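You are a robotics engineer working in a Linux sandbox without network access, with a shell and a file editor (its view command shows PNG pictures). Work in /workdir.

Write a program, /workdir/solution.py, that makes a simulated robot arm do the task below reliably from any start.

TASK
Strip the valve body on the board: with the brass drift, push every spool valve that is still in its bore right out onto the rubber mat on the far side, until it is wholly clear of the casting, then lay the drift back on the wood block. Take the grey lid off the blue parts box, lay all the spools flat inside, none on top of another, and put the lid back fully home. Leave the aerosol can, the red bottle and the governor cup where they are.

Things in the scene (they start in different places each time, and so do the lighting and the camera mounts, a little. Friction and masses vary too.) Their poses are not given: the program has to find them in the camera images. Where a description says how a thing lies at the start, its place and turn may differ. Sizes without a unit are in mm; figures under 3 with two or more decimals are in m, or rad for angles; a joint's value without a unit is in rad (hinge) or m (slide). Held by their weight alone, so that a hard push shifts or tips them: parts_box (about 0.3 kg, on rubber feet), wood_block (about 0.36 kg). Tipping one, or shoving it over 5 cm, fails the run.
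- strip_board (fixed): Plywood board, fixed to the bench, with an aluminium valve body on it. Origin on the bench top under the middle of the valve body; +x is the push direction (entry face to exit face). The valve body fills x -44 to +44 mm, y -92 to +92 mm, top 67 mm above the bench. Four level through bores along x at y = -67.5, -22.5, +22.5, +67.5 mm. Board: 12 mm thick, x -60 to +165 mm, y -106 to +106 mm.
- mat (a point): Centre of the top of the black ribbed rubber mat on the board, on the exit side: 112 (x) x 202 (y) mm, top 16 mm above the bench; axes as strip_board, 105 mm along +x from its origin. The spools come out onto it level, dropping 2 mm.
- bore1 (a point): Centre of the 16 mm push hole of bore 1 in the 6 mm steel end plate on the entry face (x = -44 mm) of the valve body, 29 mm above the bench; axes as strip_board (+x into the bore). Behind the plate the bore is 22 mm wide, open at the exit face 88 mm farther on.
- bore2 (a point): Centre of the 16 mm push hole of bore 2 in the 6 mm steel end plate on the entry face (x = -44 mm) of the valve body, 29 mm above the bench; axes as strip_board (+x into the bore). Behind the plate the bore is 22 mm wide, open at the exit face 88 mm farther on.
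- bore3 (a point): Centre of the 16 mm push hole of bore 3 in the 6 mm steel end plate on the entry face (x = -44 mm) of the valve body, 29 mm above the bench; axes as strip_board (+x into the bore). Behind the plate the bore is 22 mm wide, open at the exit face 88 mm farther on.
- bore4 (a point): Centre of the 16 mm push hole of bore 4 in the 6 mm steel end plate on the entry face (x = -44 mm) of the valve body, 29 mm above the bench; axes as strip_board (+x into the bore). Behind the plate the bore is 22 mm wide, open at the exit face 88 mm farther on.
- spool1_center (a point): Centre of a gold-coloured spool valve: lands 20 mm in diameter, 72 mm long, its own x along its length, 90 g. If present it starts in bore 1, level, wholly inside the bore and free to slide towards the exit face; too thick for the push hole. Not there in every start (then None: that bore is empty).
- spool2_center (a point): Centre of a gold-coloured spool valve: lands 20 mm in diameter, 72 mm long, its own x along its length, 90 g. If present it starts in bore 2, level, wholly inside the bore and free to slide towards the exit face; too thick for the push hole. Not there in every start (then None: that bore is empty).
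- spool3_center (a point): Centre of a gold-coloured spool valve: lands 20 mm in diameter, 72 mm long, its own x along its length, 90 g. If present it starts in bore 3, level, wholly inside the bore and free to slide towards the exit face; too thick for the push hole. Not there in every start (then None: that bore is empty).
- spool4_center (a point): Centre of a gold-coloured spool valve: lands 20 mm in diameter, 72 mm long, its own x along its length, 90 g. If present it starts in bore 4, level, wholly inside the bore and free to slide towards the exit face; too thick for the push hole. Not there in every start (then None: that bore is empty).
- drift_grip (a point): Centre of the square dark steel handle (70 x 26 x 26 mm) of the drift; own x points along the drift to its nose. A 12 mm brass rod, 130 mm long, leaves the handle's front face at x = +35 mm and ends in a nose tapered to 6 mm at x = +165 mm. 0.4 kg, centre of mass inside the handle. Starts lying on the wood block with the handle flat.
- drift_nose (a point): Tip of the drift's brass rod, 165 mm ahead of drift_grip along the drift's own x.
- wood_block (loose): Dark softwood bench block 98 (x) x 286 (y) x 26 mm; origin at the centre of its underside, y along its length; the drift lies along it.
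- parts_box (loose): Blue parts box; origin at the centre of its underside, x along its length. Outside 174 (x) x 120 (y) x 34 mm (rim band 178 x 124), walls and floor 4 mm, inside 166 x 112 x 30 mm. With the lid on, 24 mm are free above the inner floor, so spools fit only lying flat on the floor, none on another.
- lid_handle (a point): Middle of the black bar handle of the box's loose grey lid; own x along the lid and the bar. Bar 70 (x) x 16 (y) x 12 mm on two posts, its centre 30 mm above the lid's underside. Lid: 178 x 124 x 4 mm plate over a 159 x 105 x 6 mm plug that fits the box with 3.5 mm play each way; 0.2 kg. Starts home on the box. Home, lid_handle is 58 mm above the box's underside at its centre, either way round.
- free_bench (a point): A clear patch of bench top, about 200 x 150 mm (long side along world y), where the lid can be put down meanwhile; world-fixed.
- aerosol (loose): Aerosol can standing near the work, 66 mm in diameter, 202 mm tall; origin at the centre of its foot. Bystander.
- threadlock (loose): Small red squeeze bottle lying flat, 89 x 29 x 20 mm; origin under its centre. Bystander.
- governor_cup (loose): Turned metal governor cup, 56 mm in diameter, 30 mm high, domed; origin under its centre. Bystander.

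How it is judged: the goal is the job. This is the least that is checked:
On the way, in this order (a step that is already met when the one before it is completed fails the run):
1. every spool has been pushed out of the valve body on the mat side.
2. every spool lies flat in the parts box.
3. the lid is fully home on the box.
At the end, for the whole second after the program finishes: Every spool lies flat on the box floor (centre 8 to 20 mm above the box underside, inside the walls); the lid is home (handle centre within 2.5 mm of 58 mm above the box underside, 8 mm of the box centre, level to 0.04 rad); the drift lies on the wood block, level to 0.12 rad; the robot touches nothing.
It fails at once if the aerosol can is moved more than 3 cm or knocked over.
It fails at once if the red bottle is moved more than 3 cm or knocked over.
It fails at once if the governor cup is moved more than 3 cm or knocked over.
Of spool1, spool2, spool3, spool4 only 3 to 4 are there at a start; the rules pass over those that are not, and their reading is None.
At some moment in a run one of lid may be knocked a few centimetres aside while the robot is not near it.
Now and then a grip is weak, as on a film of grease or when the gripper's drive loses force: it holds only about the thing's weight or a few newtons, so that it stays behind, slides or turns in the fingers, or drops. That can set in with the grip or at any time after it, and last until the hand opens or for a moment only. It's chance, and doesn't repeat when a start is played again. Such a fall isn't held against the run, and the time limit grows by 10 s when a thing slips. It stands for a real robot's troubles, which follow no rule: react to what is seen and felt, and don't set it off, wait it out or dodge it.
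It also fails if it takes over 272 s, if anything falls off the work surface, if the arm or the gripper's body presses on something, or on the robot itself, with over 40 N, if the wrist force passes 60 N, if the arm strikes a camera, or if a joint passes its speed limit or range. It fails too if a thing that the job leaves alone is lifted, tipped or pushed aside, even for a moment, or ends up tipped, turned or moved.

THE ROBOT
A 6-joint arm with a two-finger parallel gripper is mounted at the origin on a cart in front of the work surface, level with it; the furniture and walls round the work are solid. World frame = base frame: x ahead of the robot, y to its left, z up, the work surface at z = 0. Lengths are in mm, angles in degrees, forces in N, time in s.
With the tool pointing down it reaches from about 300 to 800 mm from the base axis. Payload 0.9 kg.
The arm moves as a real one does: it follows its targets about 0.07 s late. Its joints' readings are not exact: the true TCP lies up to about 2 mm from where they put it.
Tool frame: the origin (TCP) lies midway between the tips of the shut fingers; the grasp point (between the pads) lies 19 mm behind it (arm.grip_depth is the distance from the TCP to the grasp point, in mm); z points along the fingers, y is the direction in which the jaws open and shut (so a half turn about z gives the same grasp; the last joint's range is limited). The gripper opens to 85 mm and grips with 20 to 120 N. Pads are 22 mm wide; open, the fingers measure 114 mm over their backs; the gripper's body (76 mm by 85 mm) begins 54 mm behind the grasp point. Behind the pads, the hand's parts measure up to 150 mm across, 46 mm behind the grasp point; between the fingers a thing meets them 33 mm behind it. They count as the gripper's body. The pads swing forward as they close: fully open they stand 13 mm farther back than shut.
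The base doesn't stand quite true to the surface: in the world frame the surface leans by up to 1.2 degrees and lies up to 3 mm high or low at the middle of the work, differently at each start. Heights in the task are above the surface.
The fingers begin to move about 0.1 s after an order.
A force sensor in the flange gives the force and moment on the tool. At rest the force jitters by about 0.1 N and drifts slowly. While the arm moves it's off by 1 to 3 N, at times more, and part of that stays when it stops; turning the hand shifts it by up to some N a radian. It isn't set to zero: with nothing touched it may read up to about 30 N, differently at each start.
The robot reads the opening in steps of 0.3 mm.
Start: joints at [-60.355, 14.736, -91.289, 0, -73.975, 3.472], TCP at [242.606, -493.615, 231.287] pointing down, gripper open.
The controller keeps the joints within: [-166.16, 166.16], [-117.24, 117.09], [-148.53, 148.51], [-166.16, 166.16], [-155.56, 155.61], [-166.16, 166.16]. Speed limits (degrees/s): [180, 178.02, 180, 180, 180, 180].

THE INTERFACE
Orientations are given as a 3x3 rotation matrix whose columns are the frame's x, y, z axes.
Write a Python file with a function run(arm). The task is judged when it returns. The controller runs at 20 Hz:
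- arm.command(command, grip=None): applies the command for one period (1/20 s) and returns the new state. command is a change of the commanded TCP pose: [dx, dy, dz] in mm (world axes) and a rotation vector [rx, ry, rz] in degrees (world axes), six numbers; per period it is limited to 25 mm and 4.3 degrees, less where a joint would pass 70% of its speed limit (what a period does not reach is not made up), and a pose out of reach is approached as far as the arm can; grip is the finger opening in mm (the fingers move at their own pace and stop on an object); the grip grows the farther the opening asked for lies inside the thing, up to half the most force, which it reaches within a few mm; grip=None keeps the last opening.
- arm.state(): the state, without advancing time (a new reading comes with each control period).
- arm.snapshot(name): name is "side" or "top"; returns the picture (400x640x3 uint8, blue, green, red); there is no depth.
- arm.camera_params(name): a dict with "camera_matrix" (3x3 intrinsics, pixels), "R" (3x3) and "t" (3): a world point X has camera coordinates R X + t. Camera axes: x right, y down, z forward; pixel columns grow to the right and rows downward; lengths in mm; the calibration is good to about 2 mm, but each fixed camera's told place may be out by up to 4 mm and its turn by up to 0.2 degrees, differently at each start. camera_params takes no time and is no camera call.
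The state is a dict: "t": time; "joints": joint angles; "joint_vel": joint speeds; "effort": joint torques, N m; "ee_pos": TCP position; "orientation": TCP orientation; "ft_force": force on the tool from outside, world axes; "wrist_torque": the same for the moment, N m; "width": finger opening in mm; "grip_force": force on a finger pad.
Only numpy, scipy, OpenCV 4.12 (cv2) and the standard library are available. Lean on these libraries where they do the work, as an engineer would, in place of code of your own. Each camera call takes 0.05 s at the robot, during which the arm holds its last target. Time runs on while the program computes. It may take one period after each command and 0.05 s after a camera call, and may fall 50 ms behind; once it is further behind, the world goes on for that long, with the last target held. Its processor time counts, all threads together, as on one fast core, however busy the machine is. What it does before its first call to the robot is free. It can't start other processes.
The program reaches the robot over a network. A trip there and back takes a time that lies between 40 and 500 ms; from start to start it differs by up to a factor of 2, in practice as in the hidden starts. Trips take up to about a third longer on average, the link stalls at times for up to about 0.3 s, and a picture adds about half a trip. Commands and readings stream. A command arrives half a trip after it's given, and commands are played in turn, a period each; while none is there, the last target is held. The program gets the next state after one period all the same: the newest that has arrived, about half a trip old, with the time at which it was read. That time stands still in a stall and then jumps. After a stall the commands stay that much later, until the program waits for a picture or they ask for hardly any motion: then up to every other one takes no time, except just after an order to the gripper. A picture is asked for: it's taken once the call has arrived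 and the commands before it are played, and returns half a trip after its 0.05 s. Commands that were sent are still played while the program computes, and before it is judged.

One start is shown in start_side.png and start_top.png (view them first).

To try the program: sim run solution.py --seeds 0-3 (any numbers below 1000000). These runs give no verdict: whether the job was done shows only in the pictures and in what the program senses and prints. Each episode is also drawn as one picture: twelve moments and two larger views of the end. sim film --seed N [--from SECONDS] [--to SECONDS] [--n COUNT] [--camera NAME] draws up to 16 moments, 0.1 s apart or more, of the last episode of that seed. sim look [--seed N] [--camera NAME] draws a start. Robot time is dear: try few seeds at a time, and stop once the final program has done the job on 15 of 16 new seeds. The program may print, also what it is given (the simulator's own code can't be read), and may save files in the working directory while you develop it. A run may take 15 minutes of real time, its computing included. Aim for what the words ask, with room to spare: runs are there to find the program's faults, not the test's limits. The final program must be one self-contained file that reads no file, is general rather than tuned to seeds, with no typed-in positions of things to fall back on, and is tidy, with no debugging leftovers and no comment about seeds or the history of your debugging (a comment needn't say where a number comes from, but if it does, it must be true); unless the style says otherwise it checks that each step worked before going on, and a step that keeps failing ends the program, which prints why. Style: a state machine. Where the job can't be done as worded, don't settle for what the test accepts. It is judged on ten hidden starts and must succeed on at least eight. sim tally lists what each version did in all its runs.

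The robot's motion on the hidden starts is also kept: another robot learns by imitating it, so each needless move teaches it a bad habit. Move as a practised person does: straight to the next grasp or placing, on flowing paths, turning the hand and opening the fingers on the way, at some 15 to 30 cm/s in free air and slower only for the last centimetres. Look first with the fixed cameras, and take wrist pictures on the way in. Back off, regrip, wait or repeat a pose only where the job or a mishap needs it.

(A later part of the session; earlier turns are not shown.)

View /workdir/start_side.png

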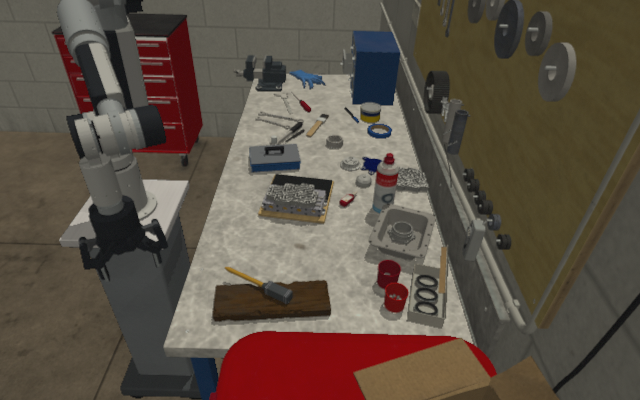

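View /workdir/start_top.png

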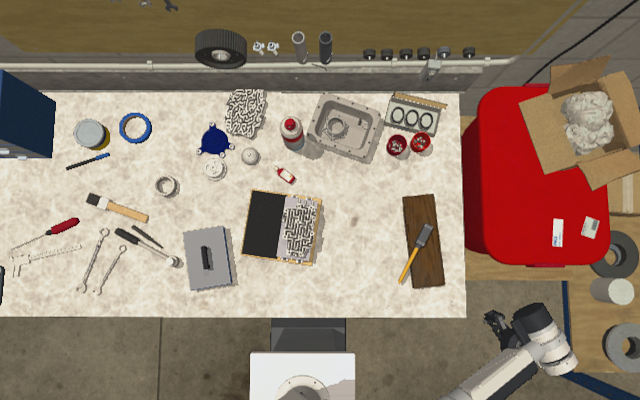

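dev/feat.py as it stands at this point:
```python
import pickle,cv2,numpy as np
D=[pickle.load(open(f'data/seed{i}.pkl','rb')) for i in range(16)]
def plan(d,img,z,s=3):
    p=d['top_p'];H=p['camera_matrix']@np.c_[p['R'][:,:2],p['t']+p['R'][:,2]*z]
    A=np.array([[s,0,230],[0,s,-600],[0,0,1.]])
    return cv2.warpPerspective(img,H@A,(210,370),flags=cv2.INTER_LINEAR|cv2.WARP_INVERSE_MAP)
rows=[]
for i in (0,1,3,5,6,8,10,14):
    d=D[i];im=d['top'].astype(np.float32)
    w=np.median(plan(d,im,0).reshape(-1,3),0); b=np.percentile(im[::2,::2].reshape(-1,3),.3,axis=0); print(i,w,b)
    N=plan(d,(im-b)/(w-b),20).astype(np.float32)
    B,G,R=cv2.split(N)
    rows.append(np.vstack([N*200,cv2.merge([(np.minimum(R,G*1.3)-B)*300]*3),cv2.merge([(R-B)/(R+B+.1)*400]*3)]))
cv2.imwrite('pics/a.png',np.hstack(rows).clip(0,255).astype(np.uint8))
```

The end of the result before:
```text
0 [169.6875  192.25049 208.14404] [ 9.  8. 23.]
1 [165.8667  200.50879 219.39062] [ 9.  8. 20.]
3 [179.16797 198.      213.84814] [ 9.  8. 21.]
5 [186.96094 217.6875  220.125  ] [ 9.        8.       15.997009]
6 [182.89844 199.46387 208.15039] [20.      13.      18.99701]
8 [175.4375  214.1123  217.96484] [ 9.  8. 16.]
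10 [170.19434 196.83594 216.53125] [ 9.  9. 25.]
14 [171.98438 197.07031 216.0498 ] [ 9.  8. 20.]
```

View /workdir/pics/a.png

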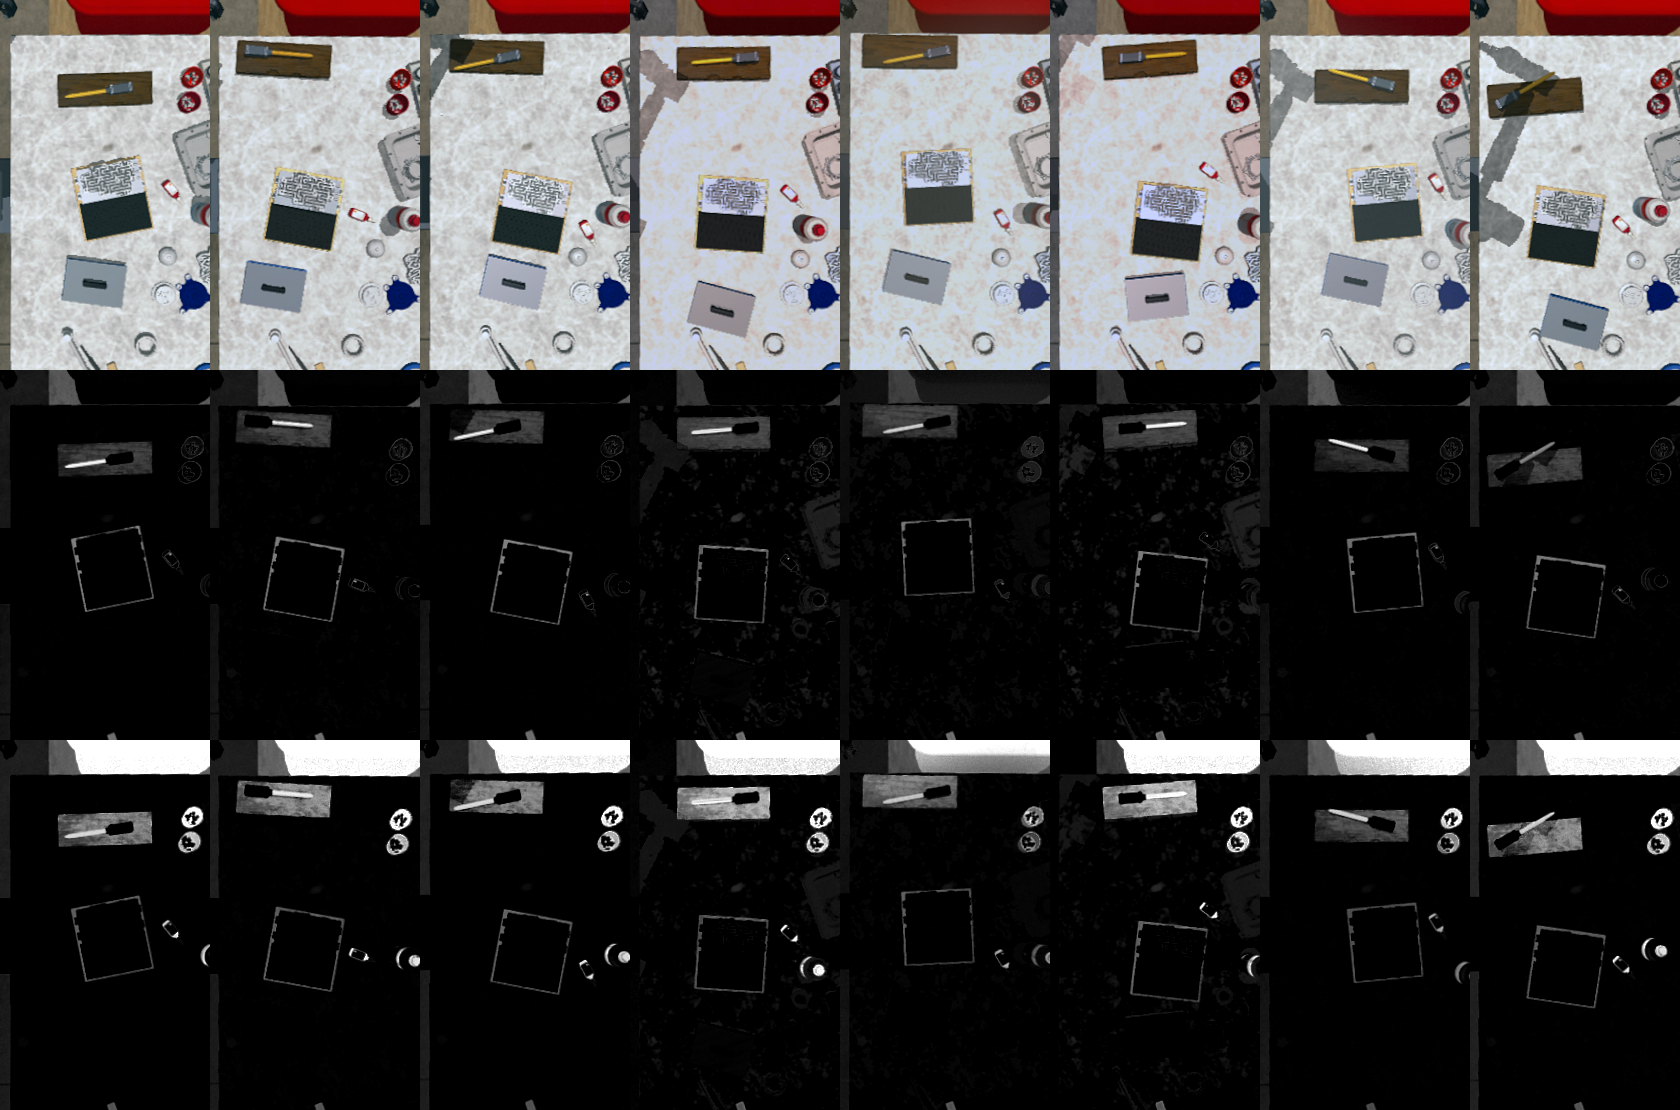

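```bash
cd /workdir; cat > dev/p1_vision.py <<'E'
"""Strip a valve body: drift the spools out, box them, close the box.

Lengths are in mm and angles in rad. Things are kept in the bench frame, which is the
world frame leaned and lifted onto the measured work surface.
"""
from collections import namedtuple
from dataclasses import dataclass, field

import cv2
import numpy as np
from scipy.optimize import least_squares
from scipy.spatial.transform import Rotation

cv2.setNumThreads(1)
DEG = np.pi / 180

# Sizes of the things.
BORE_YS = (-67.5, -22.5, 22.5, 67.5)
BORE_Z, ENTRY_X, EXIT_X, BODY_TOP = 29.0, -44.0, 44.0, 67.0
BOARD_TOP, MAT_TOP, BLOCK_TOP = 12.0, 16.0, 26.0
NOSE_X, COLLAR_X, ROD_R, HANDLE_R = 165.0, 43.0, 6.0, 13.0
SPOOL_HALF, SPOOL_R = 36.0, 10.0
BOX_FLOOR, BOX_RIM, LID_HOME_Z, BAR_Z = 4.0, 34.0, 28.0, 30.0
REACH = (230.0, 860.0, -600.0, 520.0)      # x and y range that is searched for things


# ---------------------------------------------------------------- geometry

def frame(x=0.0, y=0.0, z=0.0, yaw=0.0, pitch=0.0):
    """4x4 pose; a positive pitch dips the frame's x axis."""
    c, s, cp, sp = np.cos(yaw), np.sin(yaw), np.cos(pitch), np.sin(pitch)
    return np.array([[c * cp, -s, c * sp, x], [s * cp, c, s * sp, y], [-sp, 0, cp, z], [0, 0, 0, 1.0]])


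def apply(T, points):
    return np.asarray(points, float) @ T[:3, :3].T + T[:3, 3]


def unit(v):
    return v / np.linalg.norm(v, axis=-1, keepdims=True)


def wrap(angle, period=2 * np.pi):
    return (angle + period / 2) % period - period / 2


def twist(v):
    """4x4 pose from a translation and a rotation vector."""
    T = np.eye(4)
    T[:3, :3], T[:3, 3] = cv2.Rodrigues(np.array(v[3:], float))[0], v[:3]
    return T


# ---------------------------------------------------------------- cameras and pictures

class Camera:
    """Pinhole camera that sees the bench frame."""

    def __init__(self, params):
        self.K = np.array(params["camera_matrix"], float)
        self.told = np.eye(4)
        self.told[:3, :3], self.told[:3, 3] = params["R"], params["t"]
        self.mount(np.zeros(6), np.eye(4))

    def mount(self, error, bench):
        T = twist(error) @ self.told @ bench
        self.P = self.K @ T[:3]
        self.eye = -T[:3, :3].T @ T[:3, 3]

    def project(self, points):
        h = np.asarray(points, float) @ self.P[:, :3].T + self.P[:, 3]
        return h[..., :2] / h[..., 2:]

    def plan(self, image, z, area, step):
        """The image as a map of the plane at height z: columns along x, rows along y."""
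        x0, x1, y0, y1 = area
        H = self.P @ np.array([[step, 0, x0], [0, step, y0], [0, 0, z], [0, 0, 1.0]])
        size = (int((x1 - x0) / step) + 1, int((y1 - y0) / step) + 1)
        return cv2.warpPerspective(image, H, size, flags=cv2.INTER_LINEAR | cv2.WARP_INVERSE_MAP,
                                   borderMode=cv2.BORDER_REPLICATE)


class Picture:
    """Colour channels of one image, scaled so that the bare bench is neutral with brightness 1."""

    def __init__(self, camera, image, white=None):
        self.camera = camera
        image = image.astype(np.float32) - 8
        if white is None:
            pixels = camera.plan(image, 0, REACH, 8).reshape(-1, 3)
            level = pixels.sum(axis=1)
            low, high = np.percentile(level, (55, 85))
            white = pixels[(level >= low) & (level <= high)].mean(axis=0)
        self.white = white
        b, g, r = cv2.split(image / white)
        self.channels = {"grey": (b + g + r) / 3, "warm": (g + r) / 2, "cold": b,
                         "yellow": np.minimum(r, 1.3 * g) - b, "blue": b - r, "red": r - np.maximum(g, b)}

    def plan(self, channel, z, area, step):
        return self.camera.plan(self.channels[channel], z, area, step)

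    def sample(self, channel, pixels):
        pixels = np.atleast_2d(pixels).astype(np.float32)
        grid = pixels.reshape(-1, pixels.shape[-2], 2)
        values = cv2.remap(self.channels[channel], grid, None, cv2.INTER_LINEAR, borderMode=cv2.BORDER_REPLICATE)
        return values.reshape(pixels.shape[:-1])

    def at(self, channel, points):
        return self.sample(channel, self.camera.project(points))


# ---------------------------------------------------------------- coarse search

def around(point, radius):
    return (point[0] - radius, point[0] + radius, point[1] - radius, point[1] + radius)


def stencil(parts, yaw, step, half):
    """Kernel that takes the weighted means over rectangles (x0, x1, y0, y1, weight)."""
    kernel = np.zeros((2 * half + 1, 2 * half + 1), np.float32)
    turn = frame(yaw=yaw)[:2, :2]
    for x0, x1, y0, y1, weight in parts:
        corners = np.array([(x0, y0), (x1, y0), (x1, y1), (x0, y1)]) @ turn.T / step + half
        mask = np.zeros(kernel.shape, np.uint8)
        cv2.fillConvexPoly(mask, np.round(corners * 16).astype(np.int32), 1, shift=4)
        kernel += mask * np.float32(weight / max(cv2.countNonZero(mask), 1))
    return kernel


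def match(layers, area, step, yaws):
    """Best score and its yaw for every cell; layers are pairs of a map and its stencil parts."""
    half = int(max(np.hypot(max(-p[0], p[1]), max(-p[2], p[3])) for _, parts in layers for p in parts) / step) + 2
    scores = np.array([sum(cv2.filter2D(plan, -1, stencil(parts, yaw, step, half), borderType=cv2.BORDER_CONSTANT)
                           for plan, parts in layers) for yaw in yaws])
    return scores.max(axis=0), np.asarray(yaws)[scores.argmax(axis=0)]


def search(layers, area, step, yaws):
    """x, y, yaw and score of the best match."""
    score, yaw = match(layers, area, step, yaws)
    row, col = np.unravel_index(score.argmax(), score.shape)
    return area[0] + col * step, area[2] + row * step, yaw[row, col], score[row, col]


def ring(hx, hy, inner, outer, weight):
    """Stencil parts for a band round a rectangle, from inner to outer mm outside it."""
    w = weight / 4
    return [(hx + inner, hx + outer, -hy, hy, w), (-hx - outer, -hx - inner, -hy, hy, w),
            (-hx, hx, hy + inner, hy + outer, w), (-hx, hx, -hy - outer, -hy - inner, w)]


def half_turn(step_deg):
    return np.arange(0, 180, step_deg) * DEG


# ---------------------------------------------------------------- edge fitting

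# A model edge from a to b; the channel rises by sign towards out. A radius makes it the
# outline of a cylinder round a-b.
Edge = namedtuple("Edge", "a b out channel sign radius", defaults=(0.0,))
# Measured edge: model points, and the image lines (normal . pixel = offset) they lie on.
Trace = namedtuple("Trace", "camera points normal offsets")


def trace_edge(picture, T, edge, span):
    """Measure one model edge within span pixels of where pose T puts it; None if it is not seen."""
    camera = picture.camera
    a, b, out = (np.array(v, float) for v in (edge.a, edge.b, edge.out))
    if edge.radius:
        side = unit(np.cross(b - a, apply(np.linalg.inv(T), camera.eye) - a))
        out = side if out[1] * (side[1] + side[2]) > 0 else -side
        a, b = a + edge.radius * out, b + edge.radius * out
    ua, ub, uo = camera.project(apply(T, [a, b, a + out]))
    length = np.linalg.norm(ub - ua)
    normal = np.array([ua[1] - ub[1], ub[0] - ua[0]]) / length
    normal *= np.sign(normal @ (uo - ua))
    along = np.linspace(0, 1, max(int(length), 3))
    across = np.arange(-span - 0.5, span + 0.51, 0.25)
    profile = picture.sample(edge.channel, (ua + along[:, None] * (ub - ua))[:, None] + across[:, None] * normal)
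    profile = cv2.GaussianBlur(profile, (7, 1), 1.5)
    rise = (profile[:, 4:] - profile[:, :-4]) * edge.sign if edge.sign else np.abs(profile[:, 4:] - profile[:, :-4])
    across = across[2:-2]
    peak = (rise * np.exp(-0.5 * (across / span) ** 2)).argmax(axis=1)
    height = rise[np.arange(len(peak)), peak]
    weight = np.clip(rise - 0.5 * height[:, None], 0, None) * (np.abs(across - across[peak][:, None]) < 1.3)
    found = (weight @ across) / (weight.sum(axis=1) + 1e-9)
    strong = height > 0.03
    if strong.mean() < 0.4:
        return None
    line = np.array([0.0, np.median(found[strong])])
    for tolerance in (max(1.0, span / 2), 0.9, 0.7):
        good = strong & (np.abs(found - np.polyval(line, along)) < tolerance)
        if good.sum() < max(3, 0.35 * len(along)):
            return None
        line = np.polyfit(along[good], found[good], 1) if length > 8 else np.array([0.0, found[good].mean()])
    at = along[good].mean() + along[good].std() * np.array([-1.0, 1.0])
    return Trace(camera, a + at[:, None] * (b - a), normal, normal @ ua + np.polyval(line, at))


def trace(pictures, model, T, span):
    """Measure a model's edges; model(eye) lists them for a camera at eye in the thing's frame."""
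    traces = [trace_edge(picture, T, edge, span) for picture in pictures
              for edge in model(apply(np.linalg.inv(T), picture.camera.eye))]
    return [t for t in traces if t is not None]


def misfit(traces, T):
    """Distances in pixels between the model's edges at pose T and the measured ones."""
    return np.concatenate([t.camera.project(apply(T, t.points)) @ t.normal - t.offsets for t in traces] or [[]])


def fit(pictures, model, pose, free, spans=(3.5, 2.0)):
    """Refine the free entries of pose (x, y, z, yaw, pitch). Returns the pose and its traces."""
    pose, free = np.array(pose, float), list(free)
    scale = np.array([1, 1, 1, 0.01, 0.01])[free]
    for span in spans:
        traces = trace(pictures, model, frame(*pose), span)

        def moved(change):
            new = pose.copy()
            new[free] += change * scale
            return new

        result = least_squares(lambda v: np.r_[misfit(traces, frame(*moved(v))), 0.01 * v], np.zeros(len(free)),
                               loss="soft_l1", f_scale=0.3, xtol=1e-3, ftol=1e-3, max_nfev=12)
        pose = moved(result.x)
    return pose, traces


ON_PLANE = (0, 1, 3)


def outline(eye, x0, x1, y0, y1, z0, z1, channel, sign):
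    """The four outline edges (+x, -x, +y, -y) of a slab as seen from eye."""
    edges = []
    for x, out in ((x1, 1), (x0, -1)):
        z = z0 if (eye[0] - x) * out > 0 else z1
        edges.append(Edge((x, y0 + 6, z), (x, y1 - 6, z), (out, 0, 0), channel, sign))
    for y, out in ((y1, 1), (y0, -1)):
        z = z0 if (eye[1] - y) * out > 0 else z1
        edges.append(Edge((x0 + 6, y, z), (x1 - 6, y, z), (0, out, 0), channel, sign))
    return edges


def overhead(eye):
    return eye[2] > 1.5 * np.hypot(eye[0], eye[1])


def board_model(eye):
    mat = outline(eye, 49 if overhead(eye) else 105, 161, -101, 101, BOARD_TOP, MAT_TOP, "warm", 1)
    wood = outline(eye, -60, 165, -106, 106, 0, BOARD_TOP, "yellow", -1)
    edges = [mat[0], mat[2], mat[3], wood[1]]
    if not overhead(eye):
        edges.append(Edge((ENTRY_X, -80, BOARD_TOP), (ENTRY_X, 80, BOARD_TOP), (-1, 0, 0), "yellow", 1))
    return edges


def block_model(eye):
    return outline(eye, -49, 49, -143, 143, 0, BLOCK_TOP, "cold", 1)


def lid_model(eye):
    """In the lid's frame, whose origin is under the plug."""
    plate = outline(eye, -89, 89, -62, 62, 6, 10, "grey", 0)
    bar = outline(eye, -35, 35, -8, 8, BAR_Z - 6, BAR_Z + 6, "grey", 1)
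    return plate + bar if overhead(eye) else plate


def drift_model(eye):
    start, end = (COLLAR_X + 6, 0, 0), (NOSE_X - 24, 0, 0)
    return [Edge(start, end, (0, 1, 0), "yellow", -1, ROD_R), Edge(start, end, (0, -1, 0), "yellow", -1, ROD_R),
            Edge((COLLAR_X, -3, 2), (COLLAR_X, 3, 2), (-1, 0, 0), "yellow", -1),
            Edge((NOSE_X, -1.5, 0), (NOSE_X, 1.5, 0), (1, 0, 0), "yellow", -1)]


# ---------------------------------------------------------------- finding the things

def darkness(picture, z, area, step):
    return np.clip((0.75 - picture.plan("grey", z, area, step)) / 0.35, 0, 1)


def find_board(top):
    """The dark, colourless mat, with the busy top of the casting on one of its long sides."""
    step = 5
    colour = sum(np.abs(top.plan(c, MAT_TOP, REACH, step)) for c in ("yellow", "blue", "red"))
    rubber = darkness(top, MAT_TOP, REACH, step) * np.clip(1.6 - 4 * colour, 0, 1)
    x, y, yaw, score = search([(rubber, [(-52, 52, -97, 97, 1)] + ring(55, 101, 4, 14, -1))], REACH, step, half_turn(4))
    patch = np.mgrid[-140:-70:3, -70:70:3, 60:61].reshape(3, -1).T
    yaw = max((yaw, yaw - np.pi), key=lambda a: np.abs(np.diff(top.at("grey", apply(frame(x, y, 0, a), patch)))).mean())
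    origin = apply(frame(x, y, 0, yaw), (-105, 0, 0))
    return fit([top], board_model, (*origin, yaw, 0), ON_PLANE)[0] if score > 0.4 else None


def find_block(top):
    step = 5
    brown = darkness(top, BLOCK_TOP, REACH, step) * np.clip(top.plan("yellow", BLOCK_TOP, REACH, step) / 0.06, 0, 1)
    dark = darkness(top, BLOCK_TOP, REACH, step)
    inside = [(-46, 46, -140, 140, 1)]
    x, y, yaw, score = search([(brown, inside), (dark, ring(49, 143, 4, 12, -0.7))], REACH, step, half_turn(4))
    return fit([top], block_model, (x, y, 0, yaw, 0), ON_PLANE)[0] if score > 0.25 else None


def find_lid(top, z, area):
    """A black bar in the middle of an even grey plate; z is the height of the lid's underside."""
    step = 4
    grey = top.plan("grey", z + 10, area, step)
    slope = np.clip(np.hypot(*np.gradient(grey)) / 0.06, 0, 1)
    bar = np.log(np.clip(top.plan("grey", z + BAR_Z + 4, area, step), 0.22, 0.7))
    layers = [(slope, ring(89, 62, -1.5, 1.5, 1) + ring(62, 36, 0, 16, -1)),
              (bar, [(-32, 32, -5, 5, -1)] + ring(35, 8, 10, 24, 1))]
    x, y, yaw, score = search(layers, area, step, half_turn(5))
    return fit([top], lid_model, (x, y, z, yaw, 0), ON_PLANE)[0] if score > 0.9 else None


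def find_drift(top, z, area):
    """The yellow rod, with the handle beyond its blunt end; z is the height of its axis."""
    step = 3
    yellow = np.clip(top.plan("yellow", z, area, step), -0.1, 0.6)
    rod = [(-56, 56, -3, 3, 1), (-60, 60, 10, 16, -0.35), (-60, 60, -16, -10, -0.35),
           (66, 76, -4, 4, -0.15), (-76, -66, -4, 4, -0.15)]
    x, y, yaw, score = search([(yellow, rod)], area, step, half_turn(4))
    patch = np.mgrid[-128:-78:3, -8:9:4, 10:11].reshape(3, -1).T

    def steel(heading):
        points = apply(frame(x, y, z, heading), patch)
        return -np.median(top.at("yellow", points)) - 0.5 * max(np.median(top.at("grey", points)) - 0.6, 0)

    yaw = max((yaw, yaw - np.pi), key=steel)
    grip = apply(frame(x, y, z, yaw), (-(COLLAR_X + NOSE_X) / 2, 0, 0))
    return fit([top], drift_model, (*grip, yaw, 0), ON_PLANE)[0] if score > 0.12 else None


def gold_in_bores(side, board):
    """How much gold shows through each push hole."""
    hole = np.mgrid[ENTRY_X:ENTRY_X + 1, -5:6:2, BORE_Z - 5:BORE_Z + 6:2].reshape(3, -1).T
    plate = np.mgrid[ENTRY_X:ENTRY_X + 1, -80:81:2, BORE_Z:BORE_Z + 1].reshape(3, -1).T
    level = np.percentile(side.at("yellow", apply(frame(*board), plate)), 30)
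    return np.array([np.percentile(side.at("yellow", apply(frame(*board), hole + (0, y, 0))), 85) - level
                     for y in BORE_YS])


class Survey:
    """Joint fit of both camera mounts, the lean of the bench and the things that stand on it."""

    PRIOR = np.r_[[2.0] * 3, [0.1 * DEG] * 3, [2.0] * 3, [0.1 * DEG] * 3, 2.0, 0.7 * DEG, 0.7 * DEG]
    MIDDLE = np.array([530.0, 0.0, 0.0])

    def __init__(self, cameras):
        self.cameras = cameras
        self.errors = np.zeros(15)
        self.bench = np.eye(4)
        self.poses, self.traces = {}, {}
        self.touches = []

    def _mount(self, errors):
        e = errors * self.PRIOR
        self.bench = twist(np.r_[self.MIDDLE[:2], e[12], e[13], e[14], 0]) @ frame(*-self.MIDDLE)
        self.cameras["top"].mount(e[:6], self.bench)
        self.cameras["side"].mount(e[6:12], self.bench)

    def solve(self):
        names = list(self.poses)

        def poses(v):
            return {name: self.poses[name] + np.array([dx, dy, 0, 0.01 * turn, 0])
                    for name, (dx, dy, turn) in zip(names, v[15:].reshape(-1, 3))}

        def residuals(v):
            self._mount(v[:15])
            edges = np.concatenate([misfit(self.traces[n], frame(*p)) for n, p in poses(v).items()]) / 0.25
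            edges = edges / (1 + (edges / 2) ** 2) ** 0.25
            touches = [(apply(np.linalg.inv(self.bench), point)[2] - z) / 0.5 for point, z in self.touches]
            return np.r_[edges, touches, v[:15], 0.01 * v[15:]]

        start = np.r_[self.errors, np.zeros(3 * len(names))]
        v = least_squares(residuals, start, method="lm", diff_step=None, xtol=1e-3, ftol=1e-3).x
        self.errors, self.poses = v[:15], poses(v)
        self._mount(self.errors)
E
cat > dev/t_vis.py <<'E'
import sys,pickle,time; sys.path.insert(0,'dev')
from p1_vision import *
np.set_printoptions(precision=2,suppress=True,linewidth=200)
tiles=[]
for i in range(16):
    d=pickle.load(open(f'data/seed{i}.pkl','rb'))
    t0=time.time()
    cams={n:Camera(d[n+'_p']) for n in('top','side')}
    top,side=[Picture(cams[n],d[n]) for n in('top','side')]
    board=find_board(top); block=find_block(top); lid=find_lid(top,LID_HOME_Z,REACH); drift=find_drift(top,39,around(block,260))
    t1=time.time()
    S=Survey(cams); S.poses=dict(board=board,block=block,lid=lid,drift=drift)
    M=dict(board=board_model,block=block_model,lid=lid_model,drift=drift_model)
    for span in (4,2):
        S.traces={k:trace([top,side],M[k],frame(*p),span) for k,p in S.poses.items()}
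        S.solve()
    print(i,'%.2f %.2f'%(t1-t0,time.time()-t1),S.errors,gold_in_bores(side,S.poses['board']))
    if len(sys.argv)>1:
        for k,p in S.poses.items(): print('   ',k,p,misfit(S.traces[k],frame(*p)).reshape(-1,2).mean(1))
    im=cv2.resize(d['top'][90:340,140:490],None,fx=1.4,fy=1.4)
    for k,p in S.poses.items():
        for e in M[k](apply(np.linalg.inv(frame(*p)),cams['top'].eye)):
            u=(cams['top'].project(apply(frame(*p),[e.a,e.b]))+.5-(140,90))*1.4-.5
            cv2.line(im,*[tuple(int(round(c)) for c in q) for q in u],(0,255,0))
    tiles.append(im)
cv2.imwrite('pics/a.png',np.vstack([np.hstack(tiles[i*4:i*4+4]) for i in range(4)]))
E
python3 dev/t_vis.py v
```

View /workdir/pics/a.png

```text
0 0.52 0.11 [ 1.51 -0.5   0.82  0.42  1.17  0.23 -0.64 -0.61  1.42  0.25 -0.78 -0.24 -1.13  1.2   0.58] [0.02 0.27 0.2  0.21]
    board [554.61 -50.85   0.     1.38   0.  ] [-0.03  0.06  0.1  -0.21  0.34  0.13  0.08  0.36  0.19]
    block [ 541.99 -330.96    0.      1.54    0.  ] [-0.07  0.78  0.08  0.41  0.34 -0.16  0.4   0.18]
    lid [507.6  252.    28.     0.13   0.  ] [-0.53 -0.74  0.05  0.26 -0.07  0.02  0.3   0.08 -0.21 -0.58  0.57  0.38]
    drift [ 585.24 -325.83   39.      2.99    0.  ] [ 0.01  0.44 -0.1   0.07  0.31 -0.06  0.38  0.12]
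1 0.51 0.12 [ 0.8   0.35  0.8  -0.54  0.1  -0.12  0.3   0.03  1.08 -0.88  0.55  0.09 -1.55  0.36  0.91] [0.34 0.31 0.35 0.01]
    board [522.37 -22.77   0.     1.75   0.  ] [-0.    0.18  0.27 -0.03  0.55  0.14  0.09  0.55 -0.03]
    block [ 451.6  -422.73    0.      1.62    0.  ] [0.03 0.14 0.21 0.4  1.23 0.25 0.08 0.02]
    lid [420.9  259.15  28.     0.16   0.  ] [-0.48 -0.75 -0.21 -1.53 -0.09 -0.04  0.13  0.24 -0.32 -0.57  0.55  0.42]
    drift [ 373.39 -440.78   39.      0.08    0.  ] [ 0.5   0.18  0.31  0.21  0.15  0.37 -0.02  0.03]
2 0.50 0.14 [ 1.68 -0.25  1.29  0.49  1.56 -0.02 -0.35 -0.39  1.83  0.2  -0.33  0.06 -2.08  1.36 -0.67] [0.34 0.31 0.26 0.27]
    board [545.8  -40.79   0.     1.44   0.  ] [ 0.01  0.16  0.07 -0.06  0.27  0.07  0.16  0.15  0.14]
    block [ 484.27 -271.54    0.      1.68    0.  ] [0.19 0.22 0.16 0.34 0.94 0.36 0.33 0.2 ]
    lid [548.21 276.63  28.     3.02   0.  ] [-0.9  -0.51  0.12 -0.1   0.11  0.14 -0.05  0.22 -0.36 -1.04  0.52  0.37]
    drift [ 525.6  -288.38   39.     -2.85    0.  ] [0.09 0.11 0.12 0.2  0.22 0.16 0.19 0.11]
3 0.51 0.12 [ 1.62 -0.05  0.89 -0.1   1.07 -0.61 -0.17  0.31  2.32 -1.15  0.65  0.05 -2.57  0.61 -1.43] [0.23 0.31 0.17 0.21]
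    board [574.45 -10.49   0.     1.76   0.  ] [-0.04  0.07  0.24  0.01  0.35  0.15 -0.    0.96 -0.19]
    block [ 458.8  -429.15    0.      1.6     0.  ] [0.09 0.61 0.22 0.5  0.24 0.41 0.23]
    lid [508.25 250.94  28.     0.24   0.  ] [-0.5  -1.   -0.31  0.19  0.05  0.19  0.08 -0.73 -0.21 -1.11  0.51  0.5 ]
    drift [ 492.45 -419.6    39.      2.94    0.  ] [0.01 0.6  0.05 0.31 0.72 0.02 0.64 0.13]
4 0.51 0.13 [ 0.88  0.4   1.49 -0.27  0.51  0.49  0.25 -0.66  0.61  0.17 -0.2  -0.1  -1.4   0.2   0.79] [0.14 0.16 0.15 0.16]
    board [533.44 -15.66   0.     1.43   0.  ] [ 0.01  0.27  0.13 -0.06  0.45 -0.08  0.03  0.67  0.03]
    block [ 424.46 -291.05    0.      1.64    0.  ] [ 0.09  0.43  0.09  0.43  0.66  0.06  0.1  -0.1 ]
    lid [466.46 274.26  28.     2.98   0.  ] [-0.35 -1.03  0.37 -0.22  0.04  0.09 -1.02  0.11 -0.45 -1.36  0.44  0.51]
    drift [ 497.28 -274.65   39.      2.98    0.  ] [0.11 0.28 0.11 0.31 0.66 0.19 0.31 0.12]
5 0.52 0.14 [ 1.17 -0.28  1.1   0.09  0.65  0.42 -0.38 -0.66  0.99  0.2  -0.46 -0.49 -1.13  1.8  -0.67] [0.21 0.21 0.24 0.  ]
    board [536.89  -6.42   0.     1.64   0.  ] [ 0.04  0.21  0.4  -0.02  0.5   0.1   0.02  0.92  0.03]
    block [ 510.4  -410.64    0.      1.57    0.  ] [-0.06  0.29  0.08  0.96  1.41  0.18  0.  ]
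    lid [501.15 326.43  28.     0.26   0.  ] [-0.18 -0.59 -0.28 -1.18 -0.02  0.21  0.01  0.03 -0.19 -1.04  0.35  0.55]
    drift [ 576.25 -420.92   39.      3.06    0.  ] [0.01 0.3  0.   0.25 0.39 0.04 0.23 0.03]
6 0.51 0.13 [ 1.78 -0.07 -0.59 -0.15  1.3  -0.89 -0.05 -0.7   1.72  0.22  0.83  0.47  0.06  0.46  0.39] [-0.    0.22  0.36  0.34]
    board [520.03 -85.11   0.     1.52   0.  ] [-0.1   0.09  0.22 -0.07  0.59 -0.04 -0.17  0.68 -0.13]
    block [ 438.11 -440.02    0.      1.57    0.  ] [0.31 0.59 0.03 0.2  0.96 0.25 0.3  0.1 ]
    lid [458.01 233.57  28.     0.23   0.  ] [-0.9  -1.21 -0.43 -1.3  -0.51 -0.36 -0.05 -0.07 -0.41 -0.65  0.34  0.41]
    drift [ 520.06 -431.18   39.      2.96    0.  ] [0.16 0.5  0.05 0.45 0.41 0.15 0.55 0.1 ]
7 0.50 0.12 [ 1.53 -0.62  0.26  0.82  0.96 -0.8  -0.63 -0.24  1.76 -0.25 -0.04  0.56 -1.05  1.58 -0.23] [ 0.17 -0.    0.19  0.15]
    board [586.14  26.88   0.     1.46   0.  ] [-0.05  0.28  0.1  -0.01  0.14 -0.07  0.07  1.02 -0.39]
    block [ 501.51 -328.31    0.      1.58    0.  ] [0.09 0.32 0.24 0.54 1.02 0.09 0.28 0.18]
    lid [544.57 309.29  28.     2.95   0.  ] [-0.74 -0.39 -1.32 -0.54 -0.06  0.05 -0.29 -0.19 -0.09 -1.36  0.77  0.32]
    drift [ 584.03 -346.96   39.     -2.98    0.  ] [-0.01  0.3   0.11  0.23  0.62  0.01  0.18  0.07]
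8 0.50 0.11 [ 0.73  0.12  0.79 -0.16  0.05 -0.19  0.05  0.01  0.96 -0.84  0.36  0.13 -1.41  0.06  0.08] [0.17 0.01 0.24 0.22]
    board [593.37  13.85   0.     1.68   0.  ] [-0.03  0.25  0.12 -0.09  0.39 -0.09  0.01  0.65 -0.01]
    block [ 529.31 -423.27    0.      1.49    0.  ] [ 0.07  0.72  0.09  0.77  0.4   0.11 -0.05]
    lid [547.62 290.    28.     3.03   0.  ] [-0.79 -0.77  0.34 -0.35  0.02  0.12 -0.94  0.23 -0.17 -1.3   0.41  0.65]
    drift [ 471.53 -419.87   39.     -0.09    0.  ] [0.5  0.05 0.38 0.06 0.08 0.69 0.06 0.26]
9 0.50 0.14 [ 1.11 -0.79  0.9   1.06  1.22  0.81 -0.91 -0.22  1.22  0.01 -1.78 -0.39 -1.38 -0.22  0.57] [0.16 0.2  0.21 0.2 ]
    board [533.76  50.53   0.     1.68   0.  ] [ 0.04  0.43  0.11  0.01  0.35 -0.26 -0.03  0.85 -0.05]
    block [ 453.25 -422.69    0.      1.61    0.  ] [ 0.18  0.51 -0.22  0.32  0.83  0.15  0.46 -0.06]
    lid [536.02 348.21  28.     2.97   0.  ] [ 0.25 -0.73  0.46 -0.23 -0.42  0.28 -1.21  0.21 -0.52 -1.61  0.53  0.49]
    drift [ 367.95 -411.56   39.     -0.12    0.  ] [ 0.36  0.17  0.26 -0.08  0.22  0.72  0.    0.34]
10 0.53 0.11 [ 1.46 -0.35  0.65  0.17  1.08  0.39 -0.34 -0.94  1.16  0.51 -0.59 -0.27 -0.57  1.01  1.04] [0.19 0.21 0.13 0.19]
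    board [599.54 -39.21   0.     1.48   0.  ] [-0.03  0.1   0.21 -0.13  0.3  -0.01 -0.09  0.68  0.04]
    block [ 533.21 -337.88    0.      1.57    0.  ] [-0.13  0.04  0.2   0.53  1.01  0.1   0.15  0.09]
    lid [511.15 240.73  28.     0.21   0.  ] [-0.31 -0.73 -0.38 -0.89  0.01  0.18  0.08  0.09 -0.19 -0.84  0.4   0.53]
    drift [ 592.49 -340.76   39.     -2.88    0.  ] [0.09 0.32 0.26 0.36 0.66 0.13 0.21 0.17]
11 0.56 0.14 [ 1.09  0.76  2.28 -0.96  1.04  0.8   0.43 -0.55  0.96  0.19  0.08 -0.76 -2.5  -0.38 -0.7 ] [0.32 0.22 0.25 0.02]
    board [538.88  30.19   0.     1.38   0.  ] [ 0.12  0.1   0.26  0.03  0.35 -0.03 -0.16  0.24  0.16]
    block [ 484.92 -325.06    0.      1.59    0.  ] [0.34 0.37 0.14 0.59 0.72 0.32 0.13 0.  ]
    lid [413.17 305.17  28.     0.24   0.  ] [-0.41 -0.88  0.07  0.22 -0.05  0.11  0.39  0.15 -0.12 -0.66  0.57  0.52]
    drift [ 571.74 -313.03   39.      2.94    0.  ] [0.23 0.21 0.12 0.26 0.18 0.2  0.5  0.22]
12 0.56 0.11 [ 1.34 -0.26  0.89  0.41  1.12  0.49 -0.43 -0.01  1.69 -0.65 -0.83 -0.26 -1.87 -0.55  0.07] [0.21 0.15 0.24 0.18]
    board [508.12  12.87   0.     1.45   0.  ] [-0.    0.33  0.14  0.02  0.45  0.12  0.35  0.91 -0.16]
    block [ 559.19 -273.86    0.      1.67    0.  ] [-0.01  0.13  0.34  0.4   1.14  0.18  0.12  0.25]
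    lid [520.67 289.23  28.     2.96   0.  ] [-0.14 -0.63 -1.56 -0.3  -0.11  0.09  0.01  0.01 -0.28 -1.32  0.45  0.33]
    drift [ 632.23 -290.93   39.     -3.01    0.  ] [0.05 0.26 0.19 0.12 0.48 0.09 0.09 0.14]
13 0.55 0.13 [ 1.41 -0.54 -0.02  0.65  0.9   0.12 -0.52 -0.38  1.49 -0.18 -0.71  0.14 -0.54  0.83  1.18] [0.25 0.27 0.25 0.19]
    board [540.36 -28.72   0.     1.66   0.  ] [-0.07  0.14  0.15  0.01  0.33 -0.07 -0.08  0.81 -0.28]
    block [ 481.19 -317.54    0.      1.64    0.  ] [0.   0.11 0.24 0.29 1.11 0.13 0.18 0.19]
    lid [474.79 278.22  28.     2.88   0.  ] [-1.   -0.68 -1.3  -0.4  -0.31 -0.55 -0.12 -0.09 -0.07  0.01  0.63  0.27]
    drift [ 550.71 -324.61   39.     -2.62    0.  ] [ 0.11  0.55  0.46  0.2   0.4   0.08 -0.    0.07]
14 0.55 0.12 [-0.08  0.23  0.4  -0.35 -0.63  1.36  0.16  0.28  0.12 -1.06 -0.74 -0.9  -0.71 -0.09 -0.19] [0.31 0.34 0.3  0.37]
    board [526.55  26.27   0.     1.72   0.  ] [ 0.09  0.14  0.27  0.12  0.69  0.14  0.05  0.78 -0.1 ]
    block [ 426.29 -310.4     0.      1.5     0.  ] [-0.02 -0.02 -0.04  0.39  1.12  0.42  0.   -0.56]
    lid [539.18 361.36  28.     0.25   0.  ] [-0.55 -0.45 -0.22 -1.65 -0.1   0.06 -0.05 -0.02 -0.05 -0.73  0.13  0.24]
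    drift [ 340.56 -299.7    39.     -0.52    0.  ] [ 0.05  0.15  0.88  0.12  0.06 -0.03 -0.27 -0.04]
15 0.53 0.11 [ 1.48 -0.15  0.6   0.3   0.5  -0.68 -0.19  0.04  1.89 -0.97  0.48  0.49 -1.77  1.47 -0.54] [0.19 0.02 0.23 0.21]
    board [559.84  -4.4    0.     1.39   0.  ] [-0.07  0.21  0.15 -0.1   0.61  0.1   0.16  0.66 -0.01]
    block [ 447.65 -424.82    0.      1.54    0.  ] [0.13 0.32 0.33 0.49 1.29 0.22 0.23 0.14]
    lid [527.27 267.78  28.     3.05   0.  ] [-0.55 -0.65 -1.4  -0.29 -0.42 -0.19  0.12  0.06 -0.17 -1.09  0.42  0.44]
    drift [ 523.73 -428.55   39.      1.5     0.  ] [0.19 0.07 0.11 0.35 0.19 0.38 1.05 0.16]
```

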